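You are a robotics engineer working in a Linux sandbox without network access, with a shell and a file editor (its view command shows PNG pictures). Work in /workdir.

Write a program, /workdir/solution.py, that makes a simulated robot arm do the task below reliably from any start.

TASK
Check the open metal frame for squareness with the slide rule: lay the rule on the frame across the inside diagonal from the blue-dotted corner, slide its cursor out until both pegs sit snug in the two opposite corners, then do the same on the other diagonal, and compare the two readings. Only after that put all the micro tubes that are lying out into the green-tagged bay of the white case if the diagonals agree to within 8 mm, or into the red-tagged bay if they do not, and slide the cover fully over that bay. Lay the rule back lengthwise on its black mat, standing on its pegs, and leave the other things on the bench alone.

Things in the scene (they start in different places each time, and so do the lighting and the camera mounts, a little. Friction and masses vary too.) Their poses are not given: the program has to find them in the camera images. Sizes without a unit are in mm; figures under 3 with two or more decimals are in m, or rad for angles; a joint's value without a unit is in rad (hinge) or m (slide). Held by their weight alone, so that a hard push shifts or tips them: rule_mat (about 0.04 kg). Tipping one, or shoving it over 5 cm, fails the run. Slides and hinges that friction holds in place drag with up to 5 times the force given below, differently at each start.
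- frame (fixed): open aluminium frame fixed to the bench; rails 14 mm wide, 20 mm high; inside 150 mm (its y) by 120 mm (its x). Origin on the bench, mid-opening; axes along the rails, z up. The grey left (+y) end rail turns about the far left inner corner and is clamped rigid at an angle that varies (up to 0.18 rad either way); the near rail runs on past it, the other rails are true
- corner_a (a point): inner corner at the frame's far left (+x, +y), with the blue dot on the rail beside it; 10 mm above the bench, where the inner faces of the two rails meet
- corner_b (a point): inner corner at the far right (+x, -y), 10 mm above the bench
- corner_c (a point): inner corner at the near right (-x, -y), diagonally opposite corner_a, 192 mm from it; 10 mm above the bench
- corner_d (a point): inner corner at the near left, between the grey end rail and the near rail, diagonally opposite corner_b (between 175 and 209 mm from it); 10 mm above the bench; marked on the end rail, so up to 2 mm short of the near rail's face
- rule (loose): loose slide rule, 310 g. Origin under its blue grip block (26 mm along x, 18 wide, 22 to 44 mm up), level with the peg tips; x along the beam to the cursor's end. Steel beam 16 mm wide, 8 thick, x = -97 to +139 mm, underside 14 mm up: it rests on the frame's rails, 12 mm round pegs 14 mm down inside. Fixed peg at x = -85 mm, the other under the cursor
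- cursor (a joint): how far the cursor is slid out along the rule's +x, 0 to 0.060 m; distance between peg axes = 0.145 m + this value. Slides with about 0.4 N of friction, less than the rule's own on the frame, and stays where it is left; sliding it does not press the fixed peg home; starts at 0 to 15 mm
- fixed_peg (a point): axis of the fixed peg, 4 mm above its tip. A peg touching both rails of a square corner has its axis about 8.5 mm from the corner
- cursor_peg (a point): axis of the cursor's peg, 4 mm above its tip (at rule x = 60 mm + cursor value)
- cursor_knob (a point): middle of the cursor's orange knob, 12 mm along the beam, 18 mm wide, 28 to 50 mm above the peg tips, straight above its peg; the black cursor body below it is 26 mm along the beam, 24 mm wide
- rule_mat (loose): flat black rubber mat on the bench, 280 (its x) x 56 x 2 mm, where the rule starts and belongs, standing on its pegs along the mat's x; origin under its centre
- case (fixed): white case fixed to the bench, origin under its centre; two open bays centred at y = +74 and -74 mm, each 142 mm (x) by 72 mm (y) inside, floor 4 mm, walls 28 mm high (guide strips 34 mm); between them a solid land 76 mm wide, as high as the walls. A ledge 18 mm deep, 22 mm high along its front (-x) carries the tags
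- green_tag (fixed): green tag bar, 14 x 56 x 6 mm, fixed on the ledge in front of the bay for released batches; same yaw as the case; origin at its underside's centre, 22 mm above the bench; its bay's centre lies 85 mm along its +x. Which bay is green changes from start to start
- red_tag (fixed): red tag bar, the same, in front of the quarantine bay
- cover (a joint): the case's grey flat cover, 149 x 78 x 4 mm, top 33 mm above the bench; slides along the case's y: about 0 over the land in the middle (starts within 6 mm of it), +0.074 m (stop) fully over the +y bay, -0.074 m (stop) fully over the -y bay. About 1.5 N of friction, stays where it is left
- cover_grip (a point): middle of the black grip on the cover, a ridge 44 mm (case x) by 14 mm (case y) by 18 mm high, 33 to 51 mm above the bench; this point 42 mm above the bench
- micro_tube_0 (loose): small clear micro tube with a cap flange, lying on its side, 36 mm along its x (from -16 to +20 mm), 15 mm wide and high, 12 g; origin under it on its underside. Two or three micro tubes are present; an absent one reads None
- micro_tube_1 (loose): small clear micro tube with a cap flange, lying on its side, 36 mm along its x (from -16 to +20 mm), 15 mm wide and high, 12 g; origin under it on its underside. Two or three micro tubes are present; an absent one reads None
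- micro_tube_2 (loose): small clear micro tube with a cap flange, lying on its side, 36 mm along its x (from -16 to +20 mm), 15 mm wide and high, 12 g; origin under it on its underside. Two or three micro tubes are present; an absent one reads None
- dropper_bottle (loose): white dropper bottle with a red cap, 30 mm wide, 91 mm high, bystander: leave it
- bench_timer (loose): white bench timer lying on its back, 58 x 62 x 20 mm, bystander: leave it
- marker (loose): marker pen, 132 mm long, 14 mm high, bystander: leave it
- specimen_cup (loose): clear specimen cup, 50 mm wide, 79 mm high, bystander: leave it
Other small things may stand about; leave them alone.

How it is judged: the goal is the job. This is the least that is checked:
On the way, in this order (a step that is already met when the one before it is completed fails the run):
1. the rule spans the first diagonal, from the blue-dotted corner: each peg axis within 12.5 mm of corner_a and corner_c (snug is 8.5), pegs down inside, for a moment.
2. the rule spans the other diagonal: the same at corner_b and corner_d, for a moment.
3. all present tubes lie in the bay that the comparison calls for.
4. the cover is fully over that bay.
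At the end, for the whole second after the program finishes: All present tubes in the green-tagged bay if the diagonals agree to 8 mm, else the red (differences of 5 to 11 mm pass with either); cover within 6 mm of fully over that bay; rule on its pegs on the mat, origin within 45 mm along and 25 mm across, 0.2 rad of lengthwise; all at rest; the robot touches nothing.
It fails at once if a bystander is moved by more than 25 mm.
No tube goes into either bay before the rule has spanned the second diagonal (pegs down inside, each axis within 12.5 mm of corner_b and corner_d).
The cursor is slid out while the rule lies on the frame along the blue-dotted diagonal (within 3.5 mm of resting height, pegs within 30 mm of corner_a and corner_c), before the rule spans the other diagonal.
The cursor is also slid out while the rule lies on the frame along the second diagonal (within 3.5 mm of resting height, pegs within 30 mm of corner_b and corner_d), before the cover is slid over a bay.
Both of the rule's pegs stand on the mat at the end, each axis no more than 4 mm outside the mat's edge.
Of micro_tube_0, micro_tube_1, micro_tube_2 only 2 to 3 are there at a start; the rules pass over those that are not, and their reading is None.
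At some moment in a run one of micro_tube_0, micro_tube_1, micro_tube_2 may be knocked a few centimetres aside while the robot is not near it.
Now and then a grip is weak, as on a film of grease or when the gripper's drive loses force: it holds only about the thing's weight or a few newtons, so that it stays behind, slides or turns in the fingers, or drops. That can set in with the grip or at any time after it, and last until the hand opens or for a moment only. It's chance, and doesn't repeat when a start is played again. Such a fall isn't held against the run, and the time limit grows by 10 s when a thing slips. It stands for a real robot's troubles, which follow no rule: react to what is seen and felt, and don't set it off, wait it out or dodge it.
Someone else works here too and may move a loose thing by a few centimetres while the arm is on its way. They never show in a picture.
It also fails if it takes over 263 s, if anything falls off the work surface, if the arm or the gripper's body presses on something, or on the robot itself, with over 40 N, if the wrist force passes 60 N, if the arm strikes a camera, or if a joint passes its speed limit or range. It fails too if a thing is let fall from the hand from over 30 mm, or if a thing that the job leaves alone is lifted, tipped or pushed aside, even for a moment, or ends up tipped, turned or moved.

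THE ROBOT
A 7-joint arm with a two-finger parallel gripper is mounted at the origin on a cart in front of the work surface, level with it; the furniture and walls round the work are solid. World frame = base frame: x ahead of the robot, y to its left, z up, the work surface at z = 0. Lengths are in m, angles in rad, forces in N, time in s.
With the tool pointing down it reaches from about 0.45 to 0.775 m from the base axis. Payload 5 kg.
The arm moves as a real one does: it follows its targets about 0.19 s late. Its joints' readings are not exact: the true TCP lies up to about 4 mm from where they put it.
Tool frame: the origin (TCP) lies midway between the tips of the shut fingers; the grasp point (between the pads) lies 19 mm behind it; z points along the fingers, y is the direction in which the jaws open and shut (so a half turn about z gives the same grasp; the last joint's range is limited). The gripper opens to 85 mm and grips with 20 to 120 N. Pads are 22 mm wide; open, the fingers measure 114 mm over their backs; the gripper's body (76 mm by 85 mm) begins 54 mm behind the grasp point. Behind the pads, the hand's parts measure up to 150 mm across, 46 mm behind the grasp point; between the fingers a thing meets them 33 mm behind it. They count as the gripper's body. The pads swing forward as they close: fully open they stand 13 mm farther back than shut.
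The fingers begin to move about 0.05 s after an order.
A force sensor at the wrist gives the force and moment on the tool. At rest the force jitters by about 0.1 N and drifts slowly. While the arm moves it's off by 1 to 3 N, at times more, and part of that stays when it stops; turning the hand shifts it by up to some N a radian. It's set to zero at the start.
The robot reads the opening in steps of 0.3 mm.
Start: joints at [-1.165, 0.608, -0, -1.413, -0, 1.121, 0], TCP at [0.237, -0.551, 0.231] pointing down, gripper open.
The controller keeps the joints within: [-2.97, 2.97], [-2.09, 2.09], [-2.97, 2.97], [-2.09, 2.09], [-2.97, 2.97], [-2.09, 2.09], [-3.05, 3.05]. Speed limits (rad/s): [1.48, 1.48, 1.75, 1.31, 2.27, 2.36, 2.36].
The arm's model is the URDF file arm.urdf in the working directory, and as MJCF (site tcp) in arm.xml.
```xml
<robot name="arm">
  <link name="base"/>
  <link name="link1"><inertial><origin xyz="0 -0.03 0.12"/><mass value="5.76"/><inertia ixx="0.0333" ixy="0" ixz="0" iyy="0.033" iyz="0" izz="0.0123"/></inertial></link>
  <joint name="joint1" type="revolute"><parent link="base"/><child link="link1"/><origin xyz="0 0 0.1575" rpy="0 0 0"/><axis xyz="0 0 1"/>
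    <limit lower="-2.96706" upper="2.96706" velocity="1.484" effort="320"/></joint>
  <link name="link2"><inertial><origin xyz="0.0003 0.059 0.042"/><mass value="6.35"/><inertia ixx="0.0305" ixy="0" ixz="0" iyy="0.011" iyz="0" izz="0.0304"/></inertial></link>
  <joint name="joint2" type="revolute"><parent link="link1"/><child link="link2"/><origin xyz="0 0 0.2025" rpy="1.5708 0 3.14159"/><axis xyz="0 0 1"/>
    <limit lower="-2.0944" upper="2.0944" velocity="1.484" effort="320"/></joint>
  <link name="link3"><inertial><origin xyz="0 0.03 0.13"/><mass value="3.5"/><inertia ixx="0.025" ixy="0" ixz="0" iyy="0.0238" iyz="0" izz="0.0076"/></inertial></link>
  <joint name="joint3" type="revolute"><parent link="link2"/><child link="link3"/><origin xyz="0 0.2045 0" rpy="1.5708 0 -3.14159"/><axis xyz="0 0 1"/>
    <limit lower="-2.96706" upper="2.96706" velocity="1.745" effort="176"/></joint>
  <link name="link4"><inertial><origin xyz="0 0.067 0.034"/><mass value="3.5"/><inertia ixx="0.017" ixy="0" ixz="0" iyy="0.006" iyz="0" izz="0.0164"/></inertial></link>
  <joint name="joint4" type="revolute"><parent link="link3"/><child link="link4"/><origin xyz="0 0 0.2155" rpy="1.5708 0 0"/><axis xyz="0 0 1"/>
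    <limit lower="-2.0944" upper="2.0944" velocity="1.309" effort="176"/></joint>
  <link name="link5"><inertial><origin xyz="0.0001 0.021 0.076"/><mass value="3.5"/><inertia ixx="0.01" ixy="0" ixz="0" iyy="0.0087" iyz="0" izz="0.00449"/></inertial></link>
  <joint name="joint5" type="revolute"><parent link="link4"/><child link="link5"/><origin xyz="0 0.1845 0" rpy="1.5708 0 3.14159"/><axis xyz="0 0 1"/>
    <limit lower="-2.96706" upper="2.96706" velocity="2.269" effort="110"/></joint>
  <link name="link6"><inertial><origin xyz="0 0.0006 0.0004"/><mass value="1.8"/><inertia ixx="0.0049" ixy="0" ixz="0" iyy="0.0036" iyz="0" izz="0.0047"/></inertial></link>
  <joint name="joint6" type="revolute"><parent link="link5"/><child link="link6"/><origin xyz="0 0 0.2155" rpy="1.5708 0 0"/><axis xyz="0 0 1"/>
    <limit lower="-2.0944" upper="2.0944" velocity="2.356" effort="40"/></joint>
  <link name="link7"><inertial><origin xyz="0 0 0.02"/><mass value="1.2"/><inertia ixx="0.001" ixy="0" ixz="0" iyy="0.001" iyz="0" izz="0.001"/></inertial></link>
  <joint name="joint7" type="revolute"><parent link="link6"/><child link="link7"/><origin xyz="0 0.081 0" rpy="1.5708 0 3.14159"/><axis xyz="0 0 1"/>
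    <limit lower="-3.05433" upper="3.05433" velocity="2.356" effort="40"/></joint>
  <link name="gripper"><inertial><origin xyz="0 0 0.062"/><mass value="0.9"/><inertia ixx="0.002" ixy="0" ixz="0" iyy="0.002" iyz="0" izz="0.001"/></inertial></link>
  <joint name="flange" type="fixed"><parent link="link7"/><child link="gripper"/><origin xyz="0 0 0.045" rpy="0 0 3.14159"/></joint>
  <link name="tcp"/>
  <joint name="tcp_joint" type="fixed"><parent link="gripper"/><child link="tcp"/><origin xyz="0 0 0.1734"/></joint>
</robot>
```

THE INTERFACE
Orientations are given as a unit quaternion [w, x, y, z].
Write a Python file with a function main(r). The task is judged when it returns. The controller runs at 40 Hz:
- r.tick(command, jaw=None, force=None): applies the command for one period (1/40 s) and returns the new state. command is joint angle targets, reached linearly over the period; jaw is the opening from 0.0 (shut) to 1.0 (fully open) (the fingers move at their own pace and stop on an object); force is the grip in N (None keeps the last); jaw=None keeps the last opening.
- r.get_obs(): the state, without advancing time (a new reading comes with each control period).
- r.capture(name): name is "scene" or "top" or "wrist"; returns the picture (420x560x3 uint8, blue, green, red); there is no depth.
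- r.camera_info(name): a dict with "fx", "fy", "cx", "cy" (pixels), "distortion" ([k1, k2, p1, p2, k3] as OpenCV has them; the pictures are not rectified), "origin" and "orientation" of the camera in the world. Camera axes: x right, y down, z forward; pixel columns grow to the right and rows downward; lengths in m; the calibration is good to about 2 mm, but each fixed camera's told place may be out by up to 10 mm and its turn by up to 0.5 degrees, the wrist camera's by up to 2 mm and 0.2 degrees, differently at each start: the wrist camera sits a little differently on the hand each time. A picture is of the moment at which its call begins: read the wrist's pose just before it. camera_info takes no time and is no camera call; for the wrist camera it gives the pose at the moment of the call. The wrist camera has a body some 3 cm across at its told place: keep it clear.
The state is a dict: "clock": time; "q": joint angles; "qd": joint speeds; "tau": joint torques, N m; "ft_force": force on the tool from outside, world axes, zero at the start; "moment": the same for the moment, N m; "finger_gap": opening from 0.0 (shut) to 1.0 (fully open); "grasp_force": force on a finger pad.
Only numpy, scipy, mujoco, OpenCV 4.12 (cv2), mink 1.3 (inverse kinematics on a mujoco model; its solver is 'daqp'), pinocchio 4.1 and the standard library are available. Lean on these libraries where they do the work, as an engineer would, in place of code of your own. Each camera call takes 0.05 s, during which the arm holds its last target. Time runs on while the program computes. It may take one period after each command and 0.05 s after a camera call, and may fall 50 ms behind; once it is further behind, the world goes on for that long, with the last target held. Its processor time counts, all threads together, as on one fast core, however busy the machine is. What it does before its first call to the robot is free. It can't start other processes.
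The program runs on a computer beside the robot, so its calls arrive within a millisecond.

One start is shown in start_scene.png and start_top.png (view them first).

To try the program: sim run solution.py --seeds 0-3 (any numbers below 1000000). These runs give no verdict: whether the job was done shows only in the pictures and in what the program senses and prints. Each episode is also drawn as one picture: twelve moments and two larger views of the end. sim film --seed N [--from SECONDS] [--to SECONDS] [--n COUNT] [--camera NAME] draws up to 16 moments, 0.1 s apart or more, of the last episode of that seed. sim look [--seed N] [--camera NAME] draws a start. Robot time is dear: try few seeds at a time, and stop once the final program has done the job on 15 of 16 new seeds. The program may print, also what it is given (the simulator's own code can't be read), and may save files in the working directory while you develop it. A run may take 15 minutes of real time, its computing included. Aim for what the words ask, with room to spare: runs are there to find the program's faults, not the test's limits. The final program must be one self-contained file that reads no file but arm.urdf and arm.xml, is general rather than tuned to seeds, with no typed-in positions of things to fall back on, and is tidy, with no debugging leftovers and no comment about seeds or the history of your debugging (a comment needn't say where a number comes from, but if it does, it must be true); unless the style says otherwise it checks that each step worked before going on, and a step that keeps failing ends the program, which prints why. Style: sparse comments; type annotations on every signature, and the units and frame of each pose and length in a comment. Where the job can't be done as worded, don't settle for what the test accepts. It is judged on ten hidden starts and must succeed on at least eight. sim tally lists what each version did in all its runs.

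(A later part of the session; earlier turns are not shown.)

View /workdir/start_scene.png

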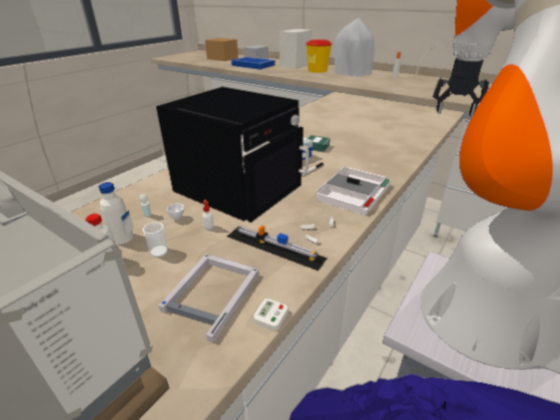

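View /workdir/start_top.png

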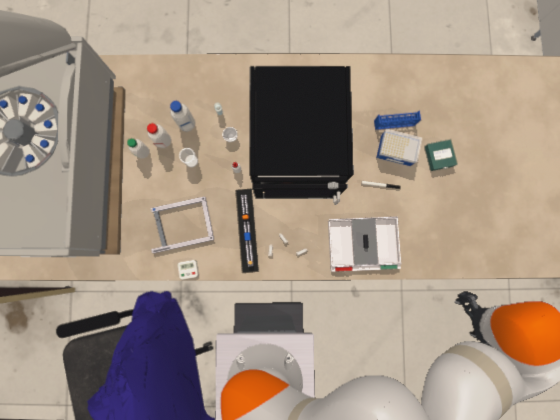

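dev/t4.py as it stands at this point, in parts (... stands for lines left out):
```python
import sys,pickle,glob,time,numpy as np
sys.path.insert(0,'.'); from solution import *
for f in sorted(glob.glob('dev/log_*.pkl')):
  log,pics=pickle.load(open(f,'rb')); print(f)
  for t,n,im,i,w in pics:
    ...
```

```bash
cd /workdir; cat > dev/ed3.py <<'E'
from edlib import *
rep("        self.bright = self.value > 0.5 * np.percentile(self.value[self.bench], 75)\n","        self.brightness = self.value / np.percentile(self.value[self.bench], 80)\n")
rep("picture.greyness * picture.bright *","picture.greyness * (picture.brightness > 0.5) *")
rep("    layer = (~picture.bench & ~picture.bright).astype(np.float32) - picture.bench","    layer = np.clip((0.42 - picture.brightness) / 0.1, -1, 1)")
rep("    cursor: float  # m, how far it is slid out\n","    cursor: float  # m, how far it is slid out\n    pitch: float = 0.0  # rad, cursor end down\n    roll: float = 0.0  # rad, about the beam\n")
between("BLOCK = box(","def spot_rule",'''# m, in the rule's axes, from the middle of its block
BLOCK = box((0.026, 0.018, 0.022), (0, 0, 0), ROUNDING)
KNOB = box((0.012, 0.018, 0.022), (CURSOR_PEG_X, 0, 0.006), ROUNDING)
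CAP = np.c_[PEG_RADIUS * FAN.T, np.zeros(16)] + (FIXED_PEG_X, 0, CAP_Z - BLOCK_Z)


''')
rep("FIXED_PEG_X, CURSOR_PEG_X, PEG_RADIUS, CAP_Z = -0.085, 0.060, 0.006, 0.022","FIXED_PEG_X, CURSOR_PEG_X, PEG_RADIUS, CAP_Z, BLOCK_Z = -0.085, 0.060, 0.006, 0.022, 0.033")
between("def find_rule","@dataclass\nclass Frame",'''def nearest(things: list[Any], xy: Array, within: float) -> Any:
    close = [thing for thing in things if distance(thing.xy, xy) < within]
    return min(close, key=lambda thing: distance(thing.xy, xy), default=None)


def find_rule(picture: Picture, expected: Rule, free_tilt: bool = False) -> Rule | None:
    """Fit the outlines of the block, the knob and, if in view, the fixed peg's brass cap."""
    rough = spot_rule(picture, expected.xy)
    if rough is None:
        return None
    block = nearest(picture.blobs(picture.blue, 0.037, 250, 1500), rough.xy, 0.012)
    knob = nearest(picture.blobs(picture.warm, 0.043, 170, 1000), rough.pegs()[1], 0.012)
    cap = nearest(picture.blobs(picture.warm, expected.z + CAP_Z, 70, 250), rough.pegs()[0], 0.012)
    stiffness = (100, 3, 3) if cap and free_tilt else (100 if cap else 5000, 3000, 3000)

    def residuals(p: Array) -> Array:
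        axes, middle = Rotation.from_euler("ZYX", p[[3, 5, 6]]).as_matrix().T, p[:3] + (0, 0, BLOCK_Z)
        parts = [picture.misfit(block, BLOCK @ axes + middle, ROUNDING),
                 picture.misfit(knob, (KNOB + (p[4], 0, 0)) @ axes + middle, ROUNDING),
                 (p[[2, 5, 6]] - (expected.z, expected.pitch, expected.roll)) * stiffness]
        if cap:
            parts.append(picture.misfit(cap, CAP @ axes + middle))
        return np.concatenate(parts)

    p, error = fit(residuals, [*rough.xy, expected.z, rough.yaw, rough.cursor, expected.pitch, expected.roll])
    return Rule(p[:2], *p[2:]) if error < 0.9 and abs(p[6]) < 0.5 else None


''')
rep("from dataclasses import dataclass","from dataclasses import dataclass, replace")
rep('''    def local(self, xy: Array) -> Array:
        return turned(xy - self.xy, -self.yaw)
''','''    def local(self, xy: Array) -> Array:
        return turned(xy - self.xy, -self.yaw)

    def covers(self, xy: Array, margin: float = 0.0) -> Array:
        x, y = np.moveaxis(self.local(xy), -1, 0)
        return (-0.096 - margin < x) & (x < 0.081 + margin) & (np.abs(y) < 0.118 + margin)

    def walls(self, cover: float) -> Array:
        """Points (m, world) along the bays' walls and the edges of the cover at a travel."""
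        across = grid(np.arange(-0.092, 0.078, 0.004), np.array([-0.113, cover - 0.036, cover + 0.036, 0.113]))
        along = grid(np.array([-0.074, 0.074]), np.arange(-0.113, 0.114, 0.004))
        return self.xy + turned(np.vstack([across.reshape(-1, 2), along.reshape(-1, 2)]), self.yaw)
''')
rep('''        x, y = np.moveaxis(case.local(seen), 2, 0)
        view[(-0.097 < x) & (x < 0.083) & (np.abs(y) < 0.119)] = 0
''','''        view[case.covers(seen, 0.002)] = 0
''')
rep('''        seen = picture.origin[:2] + (points - picture.origin[:2]) * (picture.origin[2] - height) / (picture.origin[2] - z)
''','''        seen = picture.on_plane((points - picture.origin[:2]) / (z - picture.origin[2]), height)
''')
rep('''        tubes.append(Tube(points[patch].mean(axis=0), z, bearing(long_axis)))
''','''        centroid = points[patch].mean(axis=0)
        ends = np.percentile((points[patch] - centroid) @ long_axis, (0.5, 99.5))
        tubes.append(Tube(centroid + long_axis * ends.mean(), z, bearing(long_axis)))
''')
rep("(along < 0.021) & (across < 0.009)","(along < 0.023) & (across < 0.009)")
between("def tubes_on_case","# ---------------------------------------------------------------- moving",'''def tubes_on_case(picture: Picture, empty: Picture, case: Case, cover: float) -> list[Tube]:
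    """White on white, tubes show as the change from the empty case seen from the same pose."""
    change = cv2.GaussianBlur(picture.shade - empty.shade, (3, 3), 0)
    changed = ((change > 0.015) | ((-0.2 < change) & (change < -0.015))) & (picture.value > 65)
    changed = cv2.blur(changed.astype(np.float32), (5, 5)) > 0.55
    points = patch_of_bench(case.xy, 140)
    x, y = np.moveaxis(case.local(points), 2, 0)
    areas = ((np.abs(y - cover) < 0.04, COVER_Z), (np.abs(np.abs(y) - BAY_Y) < 0.036, FLOOR_Z))
    tubes: list[Tube] = []
    for area, z in areas:
        mask = (picture.sample(changed, points, case.z + z + 0.007) > 0.5) & area & (np.abs(x) < 0.073)
        tubes += [tube for tube in match_tubes(mask, points, case.z + z) if not nearest(tubes, tube.xy, 0.011)]
    return tubes


def finger_room(xy: Array, yaw: float, gap: float, points: Array) -> float:
    """Horizontal distance (m) from the open fingertips to the closest of some world points."""
    along, across = np.abs(turned(points.reshape(-1, 2) - xy, -yaw)).T
    outside = np.c_[along - 0.011, np.abs(across - gap / 2 - 0.006) - 0.006]
    return float(np.min(np.hypot(*np.maximum(outside, 0).T) + np.minimum(outside.max(axis=1), 0), initial=1.0))


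@dataclass
class TubeGrip:
    tube: Tube
    offset: Array  # m, from the tube's middle, along and across it
    gap: float  # m, jaw opening
    endwise: bool  # by its two ends, for want of room at its sides
    room: float = 0.0  # m, from the fingers to the closest obstacle

    def xy(self) -> Array:
        return self.tube.xy + turned(self.offset, self.tube.yaw)

    def yaw(self) -> float:
        return self.tube.yaw + self.endwise * np.pi / 2


def plan_grip(tubes: list[Tube], walls: Array) -> TubeGrip:
    """The plainest grip on any of the tubes that leaves room for the fingers."""
    options = []
    for tube in tubes:
        others = np.array([other.axis() for other in tubes if other is not tube])
        grips = [TubeGrip(tube, np.array([shift, 0.0]), gap, False)
                 for gap in (0.030, 0.021) for shift in (0, -0.006, 0.006, -0.011, 0.011)]
        grips += [TubeGrip(tube, np.array([0.0, shift]), 0.047, True) for shift in (0, -0.005, 0.005, -0.009, 0.009)]
        for rank, grip in enumerate(grips):
            grip.room = finger_room(grip.xy(), grip.yaw(), grip.gap, others) - TUBE_RADIUS
            if tube.z < COVER_Z / 2:
                grip.room = min(grip.room, finger_room(grip.xy(), grip.yaw(), grip.gap, walls) - 0.003)
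            options.append((min(grip.room, 0.002) - 0.0001 * rank + 0.0001 * grip.room, grip))
    return max(options, key=lambda option: option[0])[1]


def free_spot(spots: Array, yaw: float, tubes: list[Tube]) -> Array:
    """The first of some spots (m, world) with room to lay a tube, or else the roomiest."""
    others = np.array([tube.axis() for tube in tubes]).reshape(-1, 2)

    def room(spot: Array) -> float:
        spacing = np.linalg.norm(Tube(spot, 0.0, yaw).axis()[:, None] - others, axis=2).min(initial=1.0)
        return min(spacing - 2 * TUBE_RADIUS, finger_room(spot, yaw, 0.022, others) - TUBE_RADIUS, 0.0045)

    return max(spots, key=room)


''')
rep("SLOTS_X = (0.040, -0.002, -0.044)\n","TUBE_RADIUS, TUBE_CARRY_Z = 0.0075, 0.062  # m; the second is a TCP height\n")
i=s.index("# ---------------------------------------------------------------- moving") if False else None
import edlib
edlib.s=edlib.s[:edlib.s.index("# ---------------------------------------------------------------- moving")]+open('dev/tail.py').read()
save()
E
cat > dev/tail.py <<'E'
# ---------------------------------------------------------------- moving

DOWN = np.array([0.0, 0.0, -1.0, 0.0])


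class Arm:
    """Cartesian moves of the downward-pointing hand, with an eye on the wrist force."""

    def __init__(self, robot: Any) -> None:
        model = mujoco.MjModel.from_xml_path("arm.xml")
        self.commanded, self.measured = mink.Configuration(model), mink.Configuration(model)
        self.tcp_task = mink.FrameTask("tcp", "site", position_cost=1.0, orientation_cost=0.3)
        self.elbow_task = mink.PostureTask(model, cost=np.array([0, 0, 0.03, 0, 0, 0, 0]))
        self.limits = [mink.ConfigurationLimit(model, min_distance_from_limits=0.025)]
        self.robot = robot
        self.state = robot.get_obs()
        self.commanded.update(self.state["q"])
        self.pose = np.zeros(4)
        self.pose = self.actual()
        self.nod = 0.0  # rad, tilt about the jaws' axis, camera side up
        self.jaw, self.grip_force = 1.0, 40.0
        self.camera_trim = np.zeros(2)  # m, along and to the left of the hand's heading

    @property
    def gap(self) -> float:
        return self.state["finger_gap"] * STROKE

    def grip_is_firm(self) -> bool:
        return self.state["grasp_force"] > 0.65 * self.grip_force

    def actual(self) -> Array:
        """The hand pose by the joint readings; it trails the commanded one."""
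        self.measured.update(self.state["q"])
        tcp = self.measured.get_transform_frame_to_world("tcp", "site")
        yaw = bearing(tcp.rotation().as_matrix()[:, 0])
        return np.r_[tcp.translation(), self.pose[3] + wrap(yaw - self.pose[3])]

    def step(self, pose: Array) -> None:
        self.pose = pose
        side = bearing(pose)
        # Close to the base the hand leans, since the elbow cannot fold any further.
        closest = np.sqrt(0.427 ** 2 - (pose[2] - 0.06) ** 2)
        lean = max(0.0, closest - np.hypot(*pose[:2])) / 0.3
        turn = (Rotation.from_euler("ZYZ", [side, lean, pose[3] - side])
                * Rotation.from_euler("XY", [np.pi, self.nod]))
        self.tcp_task.set_target(mink.SE3.from_rotation_and_translation(
            mink.SO3.from_matrix(turn.as_matrix()), pose[:3]))
        # Swinging the elbow out extends the last joint's range.
        swing = np.sign(pose[3] - side) * 0.45 * max(0.0, abs(pose[3] - side) - 2.3) ** 2
        self.elbow_task.set_target(np.array([0, 0, swing, 0, 0, 0, 0]))
        start = self.commanded.q
        for _ in range(2):
            velocity = mink.solve_ik(self.commanded, [self.tcp_task, self.elbow_task], PERIOD, "daqp",
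                                     damping=1e-8, limits=self.limits)
            self.commanded.integrate_inplace(velocity, PERIOD)
        change = self.commanded.q - start
        ticks = 1 + int(np.max(np.abs(change) / (0.85 * JOINT_SPEEDS * PERIOD)))
        for tick in range(1, ticks + 1):
            self.state = self.robot.tick(start + change * tick / ticks, self.jaw, self.grip_force)

    def wait(self, seconds: float) -> None:
        for _ in range(round(seconds / PERIOD)):
            self.step(self.pose)

    def brake(self, stop: Array) -> None:
        """Halt at a pose just passed, briefly commanding the reverse to beat the arm's lag."""
        reverse = stop + np.clip(stop - self.pose, -0.02, 0.02)
        for pose in (reverse, reverse, reverse, stop):
            self.step(pose)

    def rest_force(self) -> Array:
        """Wait for the arm to catch up and return the wrist force (N, world)."""
        self.wait(0.3)
        forces = []
        for _ in range(4):
            self.step(self.pose)
            forces.append(self.state["ft_force"])
        return np.mean(forces, axis=0)

    def move(self, goal: Array, speed: float = 0.3, swivel: float = 1.6, limit: float = 20.0,
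             nod: float = 0.0, holding: Callable[[], bool] | None = None) -> None:
        """Straight move with top speeds in m/s and rad/s; brakes and fails on a bump or a slip."""
        start, start_nod, zero = self.pose, self.nod, self.state["ft_force"]
        turn = abs(goal[3] - bearing(goal) - start[3] + bearing(start)) + 3 * abs(nod - start_nod)
        cruise = max(distance(goal[:3], start[:3]) / speed, turn / swivel)
        ramp = 0.12 + min(cruise, 0.3)
        times = np.arange(PERIOD / 2, max(cruise + ramp, 2 * ramp), PERIOD)
        rates = np.sin(np.pi / 2 * np.minimum(np.minimum(times, times[::-1]) / ramp, 1)) ** 2
        for share in np.cumsum(rates) / rates.sum():
            self.nod = start_nod + (nod - start_nod) * share
            self.step(start + (goal - start) * share)
            bumped = distance(self.state["ft_force"], zero) > limit
            if bumped or (holding is not None and not holding()):
                self.brake(self.actual())
                raise Failed("the hand ran into something" if bumped else "the grip slipped")

    def set_height(self, z: float, **how: Any) -> None:
        self.move(np.r_[self.pose[:2], z, self.pose[3]], **how)

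    def travel(self, xy: Array, z: float, yaw: float) -> None:
        """Rise clear of the work if need be, then go to a pose and come to rest."""
        if self.pose[2] < 0.06:
            self.set_height(0.085, nod=self.nod)
        self.move(np.r_[xy, z, yaw])
        self.wait(0.4)

    def touch(self, way: Array, reach: float, force: float, zero: Array, speed: float = 0.004) -> bool:
        """Creep along way (pose change per metre) until it resists, then ease off to a light contact."""
        start = self.pose
        for ahead in np.arange(0, reach + 0.25 * speed, speed * PERIOD):
            self.step(start + way * min(ahead, reach))
            if (zero - self.state["ft_force"]) @ way[:3] > force:
                self.brake(start + way * ((self.actual() - start)[:3] @ way[:3]))
                for _ in range(8):
                    self.wait(0.25)
                    if (zero - self.state["ft_force"]) @ way[:3] < 0.7 * force:
                        break
                    self.step(self.pose - way * 0.0002)
                return True
        return False

    def descend(self, z: float, speed: float, force: float = 5.0) -> bool:
        """Go down to a height unless something is in the way; tells whether it was."""
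        zero = self.rest_force()
        return self.touch(DOWN, self.pose[2] - z, force, zero, speed)

    def open(self, gap: float = STROKE) -> None:
        self.jaw = min(gap / STROKE, 1.0)

    def settle_jaws(self) -> None:
        self.wait(0.2)
        for _ in range(20):
            before = self.gap
            self.wait(0.1)
            if abs(self.gap - before) < 0.0004:
                return

    def release(self, gap: float) -> None:
        self.open(gap)
        self.settle_jaws()

    def grip(self, force: float, width: float, tolerance: float) -> None:
        self.jaw, self.grip_force = 0.0, force
        self.settle_jaws()
        if abs(self.gap - width) > tolerance:
            raise Failed(f"the jaws closed to {self.gap * 1000:.1f} mm, not {width * 1000:.0f} mm")

    def picture(self, name: str = "wrist") -> Picture:
        info = dict(self.robot.camera_info(name))
        if name == "wrist":
            info["origin"] = info["origin"] + np.r_[turned(self.camera_trim, self.pose[3]), 0.0]
        return Picture(self.robot.capture(name), info)


def reachable_yaw(yaw: float, xy: Array, near: float, period: float = 2 * np.pi) -> float:
    """The equivalent of a hand yaw that the wrist can take at xy and that lies closest to near."""
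    options = [wrap(yaw) + k * period for k in range(-2, 3)]
    return min((o for o in options if abs(o - bearing(xy)) <= YAW_RANGE), key=lambda o: abs(o - near))


class RuleHold:
    """Watches the gripped rule by the pad force and by where its block and cap lie in the picture."""

    def __init__(self, arm: Arm) -> None:
        self.arm, self.seen_at = arm, arm.state["clock"]
        self.block, self.cap = self.parts()

    def parts(self) -> tuple[Blob, Blob]:
        pose, picture = self.arm.actual(), self.arm.picture()
        tips = pose[2] - BLOCK_GRIP_Z
        cap_z = tips + CAP_Z - FIXED_PEG_X * self.arm.nod
        block = nearest(picture.blobs(picture.blue, tips + BLOCK_Z, 200, 2000), pose[:2], 0.025)
        cap = nearest(picture.blobs(picture.warm, cap_z, 60, 250), pose[:2] - FIXED_PEG_X * heading(pose[3]), 0.02)
        return require(block, "the block in the hand"), require(cap, "the fixed peg")

    def peg(self) -> Array | None:
        """Where the fixed peg is (m, world), unless the rule has shifted in the hand."""
        self.seen_at = self.arm.state["clock"]
        try:
            block, cap = self.parts()
        except Failed:
            return None
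        shifts = [np.abs(new.reach - old.reach).mean() for new, old in ((block, self.block), (cap, self.cap))]
        DBG.append(np.array(shifts) * 350)
        return cap.xy if max(shifts) < IN_HAND_SHIFT else None

    def is_good(self) -> bool:
        due = self.arm.state["clock"] - self.seen_at > 0.35
        return self.arm.grip_is_firm() and (not due or self.peg() is not None)


DBG = []
IN_HAND_SHIFT = 0.0045

# ---------------------------------------------------------------- the job

class Job:
    """The steps of the task. Near the oven the hand keeps its camera towards the robot."""

    def __init__(self, robot: Any) -> None:
        self.arm = Arm(robot)
        top = self.arm.picture("top")
        self.rule = require(spot_rule(top), "the rule")
        self.frame = require(spot_frame(top), "the frame")
        self.case = require(find_case(top), "the case")
        self.mat_xy = self.rule.at(-RULE_ON_MAT_X)  # m, world
        self.rule_is_level = True
        self.cover = 0.0  # m, along the case's y
        self.case_view = np.zeros(4)  # hand pose from which the empty case was seen
        self.empty_case: Picture | None = None
        self.filed: list[Tube] = []
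        self.tube_count = 0

    def run(self) -> None:
        self.attempt("survey the frame", self.survey_frame)
        first = self.attempt("measure the blue-dotted diagonal", lambda: self.measure(0))
        second = self.attempt("measure the other diagonal", lambda: self.measure(1))
        square = abs(first - second) <= AGREEMENT
        print(f"the rule reads {first * 1000:.1f} and {second * 1000:.1f} mm: {'green' if square else 'red'} bay")
        self.attempt("survey the case", self.survey_case)
        side = self.case.green_side if square else -self.case.green_side
        self.attempt("file the tubes", lambda: self.file_tubes(side), tries=7)
        self.attempt("close the cover", lambda: self.close_cover(side))
        self.attempt("put the rule back", self.return_rule)

    def attempt(self, what: str, action: Callable[[], Any], tries: int = 5) -> Any:
        for _ in range(tries):
            try:
                return action()
            except Failed as trouble:
                print(f"at {self.arm.state['clock']:.0f} s, trying to {what}: {trouble}")
                self.arm.release(self.arm.gap + 0.008)
                self.arm.set_height(max(self.arm.pose[2], 0.085), speed=0.15, limit=np.inf, nod=self.arm.nod)
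        raise Failed(f"could not {what} in {tries} tries")

    # The frame and the rule. Corners are numbered a = 0, b = 1, c = 2, d = 3.

    def diagonal_yaw(self, corner: int) -> float:
        """Hand yaw with the fixed peg in a corner and the rule pointing at the opposite one."""
        return bearing(self.frame.home(corner) - self.frame.home(corner + 2))

    def survey_frame(self) -> None:
        """See the frame with the hand turned two ways, which also shows the camera's mounting error."""
        views = []
        self.arm.open()
        for corner in (1, 0):
            yaw = self.diagonal_yaw(corner)
            self.arm.travel(self.frame.xy - 0.025 * heading(yaw), LOOK_Z, yaw)
            picture = self.arm.picture()
            self.frame = require(fit_frame(picture, spot_frame(picture) or self.frame), "the frame")
            views.append((self.frame.xy, turned(np.eye(2), yaw).T))
        (first, first_axes), (second, second_axes) = views
        trim = np.linalg.solve(second_axes - first_axes, first - second)
        if np.linalg.norm(trim) > 0.007:
            raise Failed("two views of the frame disagree")
        self.arm.camera_trim = trim
        self.frame.xy = second + second_axes @ trim
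        print("DBG trim", (trim*1000).round(2), "skew", round(self.frame.skew,3), "z", round(self.frame.z*1000,1))

    def look_at_rule(self, near_yaw: float) -> Picture:
        """Update the rule's pose, from a hand yaw as close to near_yaw as the rule's heading allows."""
        self.arm.open()
        height = LOOK_Z
        for _ in range(4):
            aim = replace(self.rule, pitch=0.0, roll=0.0)
            xy = aim.at(0.02)
            self.arm.travel(xy, height, reachable_yaw(aim.yaw + np.pi, xy, near_yaw))
            picture = self.arm.picture()
            seen = find_rule(picture, aim, free_tilt=True)
            if self.rule_is_level and (seen is None or max(abs(seen.pitch), abs(seen.roll)) < 0.09):
                seen = find_rule(picture, aim)
            self.rule = seen or spot_rule(picture, aim.xy) or aim
            centred = distance(self.rule.xy, aim.xy) < 0.02 and abs(wrap(self.rule.yaw - aim.yaw)) < 0.15
            if seen and centred and height == LOOK_Z:
                return picture
            height = LOOK_Z + 0.07 if self.rule is aim else LOOK_Z
        raise Failed("the rule is not to be seen standing upright")

    def grip_rule(self, by_knob: bool) -> None:
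        """Check the rule's pose from close above, then grip its knob or its block."""
        def grip_pose() -> Array:
            x = CURSOR_PEG_X + self.rule.cursor if by_knob else 0.0
            z = self.rule.z - x * self.rule.pitch + (KNOB_GRIP_Z if by_knob else BLOCK_GRIP_Z)
            xy = self.rule.at(x + (z - self.rule.z - BLOCK_Z) * self.rule.pitch)
            return np.r_[xy, z, reachable_yaw(self.rule.yaw + np.pi, xy, self.arm.pose[3])]

        self.arm.open(0.06)
        aim = grip_pose()
        self.arm.travel(aim[:2], 0.095, aim[3])
        self.rule = require(find_rule(self.arm.picture(), self.rule), "the rule")
        goal = grip_pose()
        if distance(goal[:2], aim[:2]) > 0.012:
            raise Failed("the rule has been moved")
        self.arm.open(0.04)
        self.arm.move(np.r_[goal[:2], self.rule.z + 0.057, goal[3]], nod=self.rule.pitch)
        over_rail = abs(self.frame.beyond(goal[None, :2]).max() - 0.007) < 0.045 and not by_knob
        if self.arm.descend(goal[2], speed=0.007 if over_rail else 0.03) and self.arm.pose[2] > goal[2] + 0.015:
            raise Failed("something is in the fingers' way")
        self.arm.grip(40.0 if by_knob else 80.0, 0.018, 0.004)

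    def carry_rule(self, peg: Array, yaw: float, rest_z: float) -> None:
        """Pick the rule up and lower it until it rests: fixed peg at peg, heading yaw, tips near rest_z."""
        self.grip_rule(by_knob=False)
        start = self.arm.pose
        tips = start[2] - self.rule.z
        try:
            hold = RuleHold(self.arm)
            how = dict(speed=0.09, swivel=0.8, limit=9.0, holding=hold.is_good)
            z = self.frame.z + CARRIED + tips + 0.03 * abs(self.rule.pitch)
            self.arm.set_height(z, speed=0.05, limit=25.0, nod=self.arm.nod, holding=hold.is_good)
            origin = peg - FIXED_PEG_X * heading(yaw)
            goal = np.r_[origin, z, reachable_yaw(yaw + np.pi, origin, start[3])]
            # The long beam swings round over the frame only, away from the oven.
            if abs(goal[3] - start[3]) > 0.3:
                if distance(start[:2], self.frame.xy) > 0.04:
                    self.arm.move(np.r_[self.frame.xy, z, start[3]], **how)
                if distance(origin, self.frame.xy) > 0.04:
                    self.arm.move(np.r_[self.frame.xy, z, goal[3]], **how)
            self.arm.move(goal, **how)
            zero = self.arm.rest_force()
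            error = peg - require(hold.peg(), "the rule where it was gripped")
            self.arm.move(goal + np.r_[error, 0.0, 0.0], **how)
            landed = (self.arm.touch(DOWN, z - rest_z - tips - 0.003, 4.5, zero, speed=0.018)
                      or self.arm.touch(DOWN, 0.009, 3.0, zero))
            if not landed or self.arm.pose[2] > rest_z + tips + 0.008:
                raise Failed("the rule did not come down where it should")
        except Failed:
            self.put_rule_down(start)
            raise
        finally:
            print("DBG hold", np.max(DBG, axis=0).round(2) if DBG else None, round(self.rule.pitch,3), round(self.rule.roll,3)); DBG.clear()
        self.rule = Rule(origin, rest_z, yaw, self.rule.cursor)
        self.rule_is_level = True

    def put_rule_down(self, came_from: Array) -> None:
        """Lower a badly held rule until it rests, while the pads still keep it upright."""
        self.arm.grip_force = 20.0
        past_rail = self.frame.beyond(self.arm.pose[None, :2]).max()
        if -0.016 < past_rail < 0.03 and distance(came_from[:2], self.arm.pose[:2]) > 0.005:
            inwards = unit(self.frame.xy - self.arm.pose[:2])
            shift = past_rail + 0.02 if inwards @ (came_from - self.arm.pose)[:2] > 0 else past_rail - 0.034
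            way = np.r_[np.sign(shift) * inwards, 0.0, 0.0]
            self.arm.touch(way, abs(shift), 6.0, self.arm.rest_force(), speed=0.025)
        self.arm.descend(self.frame.z + BLOCK_GRIP_Z - 0.002, speed=0.007, force=9.0)
        self.arm.release(0.022)
        self.arm.release(0.036)
        pose = self.arm.pose
        self.rule = Rule(pose[:2], self.frame.z + ON_FRAME, pose[3] + np.pi, self.rule.cursor)
        self.rule_is_level = False

    def seat_peg(self, rails: Array, zero: Array, force: float, pivot: Array | None = None) -> None:
        """Slide a peg along one rail until it meets the other, then along that one into the corner."""
        for rail in rails:
            swing = 0.0
            if pivot is not None:
                lever = self.arm.pose[:2] - pivot
                swing = turned(lever, np.pi / 2) @ rail / (lever @ lever)
            if not self.arm.touch(np.r_[rail, 0.0, swing], 0.01, force, zero):
                raise Failed("the peg did not meet the rail")

    def lay_rule(self, corner: int) -> None:
        """Lay the rule on a diagonal and press its fixed peg home."""
        home, far = self.frame.home(corner), self.frame.home(corner + 2)
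        along = unit(far - home)
        spare = distance(home, far) - distance(*self.rule.pegs())
        peg = home + along * np.clip(spare / 2, 0.003, 0.006)
        self.carry_rule(peg, bearing(along), self.frame.z + ON_FRAME)
        self.arm.set_height(self.arm.pose[2] + 0.001)
        self.seat_peg(self.frame.rails(corner), self.arm.rest_force(), 3.0)
        self.arm.descend(self.arm.pose[2] - 0.001, speed=0.004, force=3.0)
        self.arm.release(0.04)

    def check_pegs(self, corner: int) -> tuple[bool, bool]:
        """Whether the fixed peg and the cursor's peg sit snug on a diagonal, down inside the frame."""
        picture = self.look_at_rule(self.diagonal_yaw(corner))
        aimed = abs(wrap(self.rule.yaw + np.pi - self.diagonal_yaw(corner))) < 0.06
        fixed, cursor = self.rule.pegs()
        if not (self.rule_is_level and aimed and distance(fixed, self.frame.home(corner)) < 0.008):
            return False, False
        self.frame = fit_frame(picture, self.frame, self.rule) or self.frame
        print("DBG", corner, [round(float(self.frame.slack(p)) * 1000, 2) for p in (fixed, cursor)], round(1000*(self.rule.z - self.frame.z),1), round(self.rule.cursor*1000,2), round(1000*(distance(self.frame.home(corner), self.frame.home(corner+2))-.145),2))
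        down = abs(self.rule.z - self.frame.z - ON_FRAME) < 0.004
        return down and self.frame.slack(fixed) < SNUG, self.frame.slack(cursor) < SNUG

    def slide_cursor(self, peg: Array) -> Array:
        """Grip the knob and bring its peg to a point; returns the wrist force before sliding."""
        fixed, cursor = self.rule.pegs()
        shift = np.r_[peg - cursor, -self.rule.pitch * (peg - cursor) @ heading(self.rule.yaw),
                      wrap(bearing(peg - fixed) - self.rule.yaw)]
        self.grip_rule(by_knob=True)
        zero = self.arm.rest_force()
        self.arm.move(self.arm.pose + shift, speed=0.025, limit=14.0, nod=self.arm.nod)
        return zero

    def slide_out(self, corner: int) -> None:
        rails = self.frame.rails(corner + 2)
        zero = self.slide_cursor(self.frame.home(corner + 2) - 0.0025 * rails.sum(axis=0))
        self.seat_peg(rails, zero, 6.0, pivot=self.rule.pegs()[0])
        self.arm.release(0.04)

    def shorten_rule(self, longest: float) -> None:
        """Slide the cursor back in if it is out by more than longest (m)."""
        if self.rule.cursor <= longest:
            return
        self.slide_cursor(self.rule.at(CURSOR_PEG_X + 0.001))
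        self.arm.wait(0.25)
        self.arm.release(0.04)
        self.look_at_rule(self.arm.pose[3])
        if self.rule.cursor > longest:
            raise Failed("the cursor did not slide back")

    def measure(self, corner: int) -> float:
        """The distance between the pegs (m) when snug on the diagonal from a corner."""
        if not self.check_pegs(corner)[0]:
            span = distance(self.frame.home(corner), self.frame.home(corner + 2))
            self.shorten_rule(np.clip(span - (CURSOR_PEG_X - FIXED_PEG_X) - 0.011, 0.005, 0.02))
            self.lay_rule(corner)
            if not self.check_pegs(corner)[0]:
                raise Failed("the fixed peg is not home")
        self.slide_out(corner)
        if not all(self.check_pegs(corner)):
            raise Failed("the pegs are not snug")
        return distance(*self.rule.pegs())

    def return_rule(self) -> None:
        self.arm.open()
        if distance(self.rule.xy, self.mat_xy) > 0.1:
            xy = self.mat_xy - (0.01, 0.0)
            self.arm.travel(xy, LOOK_Z + 0.07, -np.pi)
            mat = find_mat(self.arm.picture(), self.mat_xy, self.frame.z + ON_MAT)
            self.mat_xy, self.mat_yaw = require(mat, "the mat")
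        self.look_at_rule(-np.pi / 2)
        self.shorten_rule(0.02)
        peg = self.mat_xy + (RULE_ON_MAT_X + FIXED_PEG_X) * heading(self.mat_yaw)
        self.carry_rule(peg, self.mat_yaw, self.frame.z + ON_MAT)
        self.arm.release(0.04)
        self.look_at_rule(self.arm.pose[3])
        along, across = turned(self.rule.xy - self.mat_xy, -self.mat_yaw)
        twist = wrap(self.rule.yaw - self.mat_yaw)
        print("DBG mat", round(along,4), round(across,4), round(twist,3), self.rule.pitch, self.rule.roll)
        if abs(along) > 0.035 or abs(across) > 0.012 or max(abs(twist), abs(self.rule.roll)) > 0.08:
            raise Failed("the rule does not stand squarely on its mat")

    # The case and the tubes.

    def look_at_case(self) -> Picture:
        self.arm.open()
        self.arm.travel(self.case_view[:2], *self.case_view[2:])
        self.arm.wait(0.3)
        return self.arm.picture()

    def survey_case(self) -> None:
        xy = self.case.at(0.005, 0.0)
        self.case_view = np.r_[xy, LOOK_Z + 0.02, reachable_yaw(self.case.yaw + np.pi, xy, -np.pi)]
        self.empty_case = self.look_at_case()
        self.case = require(find_case(self.empty_case), "the case")
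        self.cover = find_cover(self.empty_case, self.case)

    def open_bench(self) -> Array:
        """The middle of the stretch between the case and the mat (m, world)."""
        return (self.case.at(0.0, 0.118) + self.mat_xy) / 2

    def look_at_bench(self) -> list[Tube]:
        self.arm.open()
        self.arm.travel(self.open_bench(), LOOK_Z + 0.04, -np.pi)
        return tubes_on_bench(self.arm.picture(), patch_of_bench(self.open_bench(), 160), self.case)

    def strays(self, side: float) -> list[Tube]:
        """Tubes in, on or beside the case but not in the bay; notes where those in the bay lie."""
        picture = self.look_at_case()
        seen = tubes_on_case(picture, self.empty_case, self.case, self.cover)
        inside = [tube for tube in seen if tube.z < COVER_Z / 2 and self.case.local(tube.xy)[1] * side > 0]
        print("DBG case", [((self.case.local(t.xy)*1000).round().tolist(), round(t.z,3)) for t in seen])
        if len(inside) >= len(self.filed):
            self.filed = inside
        beside = tubes_on_bench(picture, patch_of_bench(self.case.xy, 190), self.case)
        return [tube for tube in seen if all(tube is not other for other in inside)] + beside

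    def pick_tube(self, tubes: list[Tube]) -> TubeGrip:
        """Grip whichever of the tubes is the easiest to get at."""
        walls = self.case.walls(self.cover)
        grip = plan_grip(tubes, walls)
        on_case = self.case.covers(grip.tube.xy)
        yaw = reachable_yaw(grip.yaw(), grip.xy(), bearing(grip.xy()) - YAW_RANGE + np.pi / 2 + 0.05, np.pi)
        self.arm.open(0.06)
        self.arm.travel(grip.xy() - 0.012 * heading(yaw), 0.07, yaw)
        if not on_case:
            seen = tubes_on_bench(self.arm.picture(), patch_of_bench(grip.tube.xy, 70), self.case)
            tube = require(nearest(seen, grip.tube.xy, 0.01), "the tube where it lay")
            turn = wrap(2 * (tube.yaw - grip.tube.yaw)) / 2
            grip.tube, yaw = replace(tube, yaw=grip.tube.yaw + turn), yaw + turn
        self.arm.open(grip.gap)
        self.arm.move(np.r_[grip.xy(), self.arm.pose[2], yaw])
        cramped = on_case or finger_room(grip.xy(), yaw, grip.gap, walls) < 0.015
        self.arm.set_height(max(grip.tube.z + 0.022, 0.04 * cramped), speed=0.15)
        if not self.arm.descend(grip.tube.z + 0.006, speed=0.006 if cramped else 0.015):
            self.arm.descend(grip.tube.z - 0.005, speed=0.004, force=2.5)
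        if self.arm.pose[2] > grip.tube.z + 0.008:
            raise Failed("something is in the fingers' way")
        self.arm.set_height(self.arm.pose[2] + 0.0025 + 0.002 * grip.endwise)
        self.arm.wait(0.15)
        self.arm.grip(25.0, 0.036 if grip.endwise else 0.0135, 0.005)
        return grip

    def carry_tube(self, spot: Array, floor: float, yaw: float, width: float) -> None:
        """Lay the gripped tube on a surface; if the grip weakens over the bench, lay it down there."""
        def in_hand() -> bool:
            return self.arm.gap > width / 2

        def holding() -> bool:
            return in_hand() and (self.arm.grip_is_firm() or self.case.covers(self.arm.pose[:2], 0.03))

        try:
            self.arm.set_height(TUBE_CARRY_Z, speed=0.15, holding=holding)
            self.arm.move(np.r_[spot, TUBE_CARRY_Z, yaw], holding=holding)
            self.arm.set_height(0.04, speed=0.1, holding=in_hand)
        except Failed:
            if in_hand() and not self.case.covers(self.arm.pose[:2]):
                self.arm.descend(self.case.z + 0.008, speed=0.02)
            raise
        bumped = self.arm.descend(floor + 0.006, speed=0.02, force=4.0)
        if not in_hand() or (bumped and self.arm.pose[2] > floor + 0.022):
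            raise Failed("the tube was not laid down properly")
        self.arm.release(self.arm.gap + 0.008)

    def file_tubes(self, side: float) -> None:
        slots = [self.case.at(x, side * BAY_Y + y)
                 for y in (0, -0.007, 0.007) for x in np.linspace(0.044, -0.044, 23)]
        if self.tube_count:
            self.strays(side)
        for _ in range(8):
            tubes = self.look_at_bench()
            print("DBG tubes", len(tubes), self.arm.state['clock'])
            self.tube_count = max(self.tube_count, len(tubes) + len(self.filed), 2)
            if not tubes:
                tubes = self.strays(side)
                if len(self.filed) >= self.tube_count:
                    return
                if not tubes:
                    raise Failed("a tube is missing")
            grip = self.pick_tube(tubes)
            if grip.endwise:
                spots = self.open_bench() + grid(np.array([0, -0.04]), np.array([0, 0.04, -0.04])).reshape(-1, 2)
                self.carry_tube(free_spot(spots, np.pi / 2, tubes), self.case.z, -np.pi, 0.036)
                continue
            slot = free_spot(np.array(slots), self.case.yaw, self.filed)
            yaw = reachable_yaw(self.case.yaw + np.pi, slot, -np.pi)
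            grip_xy = slot + (turned(grip.xy() - grip.tube.xy, yaw - self.arm.pose[3]))
            self.carry_tube(grip_xy, self.case.z + FLOOR_Z, yaw, 0.0135)
            self.filed.append(Tube(slot, self.case.z + FLOOR_Z, self.case.yaw))
        raise Failed("tubes are still lying out")

    def close_cover(self, side: float) -> None:
        yaw, z = self.case_view[3], self.case.z + COVER_GRIP_Z
        self.arm.open(0.045)
        self.arm.travel(self.case.at(0.0, self.cover), 0.06, yaw)
        try:
            if self.arm.descend(z, speed=0.02):
                raise Failed("something is in the fingers' way")
            zero = self.arm.rest_force()
            self.arm.grip(25.0, 0.014, 0.004)
            self.arm.move(np.r_[self.case.at(0.0, side * (BAY_Y - 0.004)), z, yaw], speed=0.04)
            self.arm.touch(np.r_[side * heading(self.case.yaw + np.pi / 2), 0.0, 0.0], 0.009, 13.0, zero)
        finally:
            self.arm.release(0.04)
            self.arm.open()
            self.arm.travel(self.case.at(0.0, side * 0.04), LOOK_Z, yaw)
            self.cover = find_cover(self.arm.picture(), self.case)
        print("DBG cover", round(self.cover,4))
        if abs(self.cover - side * BAY_Y) > 0.004:
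            raise Failed("the cover is not fully over the bay")


def require(found: Any, what: str) -> Any:
    if found is None:
        raise Failed(f"cannot see {what}")
    return found


def main(r: Any) -> None:
    try:
        Job(r).run()
        print("done")
    except Failed as trouble:
        print(f"stopped: {trouble}")
E
python dev/ed3.py && cat > dev/ed4.py <<'E'
from edlib import *
rep("# m, height of the peg","RULE_ON_MAT_X = -0.021  # m, the rule's origin in the mat's frame when its beam is centred\n# m, height of the peg")
rep("        self.mat_xy = self.rule.at(-RULE_ON_MAT_X)  # m, world\n","        self.mat_xy, self.mat_yaw = self.rule.at(-RULE_ON_MAT_X), self.rule.yaw  # m and rad, world\n")
save()
E
python dev/ed4.py; cat > dev/t7.py <<'E'
import sys,pickle,glob,time,numpy as np
sys.path.insert(0,'.'); from solution import *
for f in sorted(glob.glob('dev/log_*.pkl')):
  log,pics=pickle.load(open(f,'rb'))
  t,n,im,i,w=[p for p in pics if p[4]=='return_rule'][0]; P=Picture(im,i); print(f,find_mat(P,np.array([.49,.07]),.002))
  t,n,im,i,w=[p for p in pics if p[4]=='look_at_rule'][1]; P=Picture(im,i); r=spot_rule(P); t=time.time(); print(find_rule(P,r),'\n',find_rule(P,r,True),time.time()-t)
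E
python dev/t7.py | sed 's/np.float64//g'
python - <<'E'
from scipy.spatial.transform import Rotation as R; import numpy as np
print(R.from_euler("XY",[np.pi,.1]).apply([1,0,0]), R.from_euler("ZYX",[np.pi,.1,0]).apply([-1,0,0]))
E
```

```text
dev/log_20119.pkl (array([0.4773703 , 0.07951266]), -0.03999999999999959)
Rule(xy=array([0.53542092, 0.29490738]), z=(0.004468983595545181), yaw=(-2.3323888827679844), cursor=(0.006137405655095098), pitch=(1.5506274162439372e-06), roll=(-1.6223848105224407e-06)) 
 Rule(xy=array([0.53496633, 0.29471078]), z=(0.002479802461689884), yaw=(-2.3365486140663148), cursor=(0.0077005708358475105), pitch=(0.036254184218175035), roll=(-0.009812616089905546)) 0.025564908981323242
dev/log_31043.pkl (array([0.48506896, 0.07129802]), -0.05999999999999961)
Rule(xy=array([0.50638777, 0.26700723]), z=(0.005392942214417672), yaw=(-2.428853488142732), cursor=(0.014794088026327165), pitch=(1.101638895466708e-06), roll=(-2.0360909246765417e-06)) 
 Rule(xy=array([0.50618376, 0.26693757]), z=(0.004538191624459285), yaw=(-2.4324716352444447), cursor=(0.01560910991671267), pitch=(0.01576008094241295), roll=(-0.019435614788233867)) 0.021268844604492188
dev/log_33258.pkl (array([0.489, 0.059]), 4.440892098500626e-16)
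Rule(xy=array([0.51697947, 0.3016025 ]), z=(0.006284670367053158), yaw=(-2.0012850058261016), cursor=(0.002351318466716633), pitch=(7.620982578212836e-07), roll=(-1.647758466152995e-06)) 
 Rule(xy=array([0.51690646, 0.30151836]), z=(0.0058357128005494035), yaw=(-2.0035741169235135), cursor=(0.002660867029002538), pitch=(0.008015956608749382), roll=(-0.01497359504365256)) 0.019835233688354492
dev/log_36401.pkl (array([0.49487603, 0.06680245]), -0.03999999999999959)
Rule(xy=array([0.5238488 , 0.29740977]), z=(0.005706862824971423), yaw=(-2.363415491738501), cursor=(0.01529304358039784), pitch=(1.3703736822503843e-06), roll=(-1.681089920744022e-06)) 
 Rule(xy=array([0.52346349, 0.29725334]), z=(0.004072594126047611), yaw=(-2.367509477292902), cursor=(0.01698299889087782), pitch=(0.03210070424343424), roll=(-0.01010777493801074)) 0.018545866012573242
dev/log_63361.pkl (array([0.495, 0.069]), 4.440892098500626e-16)
Rule(xy=array([0.54109489, 0.2791489 ]), z=(0.003607269567059792), yaw=(-2.4319247095914323), cursor=(0.015156811371778217), pitch=(1.985249928441542e-06), roll=(-3.092518014750112e-06)) 
 Rule(xy=array([0.54069425, 0.27900571]), z=(0.00176925298703839), yaw=(-2.4370764584127302), cursor=(0.016958025176092784), pitch=(0.033804576141600755), roll=(-0.022179677166023478)) 0.025146484375
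dev/log_78891.pkl (array([0.49321939, 0.0590622 ]), 0.020000000000000462)
Rule(xy=array([0.49778909, 0.26573033]), z=(0.0063206536380960325), yaw=(-2.1838850240457606), cursor=(0.004489936492500334), pitch=(1.0697146637423882e-06), roll=(-8.609895787077137e-07)) 
 Rule(xy=array([0.49750517, 0.26554764]), z=(0.004980677736661411), yaw=(-2.1860371779363095), cursor=(0.005504068966914706), pitch=(0.024304938303666163), roll=(-0.00135198662530006)) 0.01656937599182129
dev/log_80232.pkl (array([0.49171603, 0.0611087 ]), 0.08000000000000052)
Rule(xy=array([0.52088076, 0.27015906]), z=(0.00693139043972793), yaw=(-2.2879297744086085), cursor=(0.0010479767626487184), pitch=(8.363881649438628e-07), roll=(-1.1583828536845171e-06)) 
 Rule(xy=array([0.52063209, 0.27004073]), z=(0.0058150370883178915), yaw=(-2.2906023933978608), cursor=(0.001831223259662848), pitch=(0.020095271050377766), roll=(-0.008873573984374356)) 0.017917871475219727
dev/log_84966.pkl (array([0.48970383, 0.07706486]), -0.09999999999999964)
Rule(xy=array([0.52461973, 0.26481836]), z=(0.006085909401729228), yaw=(-2.468982116951713), cursor=(0.013173448176214643), pitch=(1.043252415909876e-06), roll=(-6.954200186525028e-07)) 
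 Rule(xy=array([0.52422622, 0.26469307]), z=(0.0045140235102374285), yaw=(-2.4715601834194576), cursor=(0.014694497849046062), pitch=(0.030124337757666184), roll=(-0.0005671792301236112)) 0.018320560455322266
[9.95004165e-01 1.22260674e-17 9.98334166e-02] [ 9.95004165e-01 -1.21852867e-16  9.98334166e-02]
```

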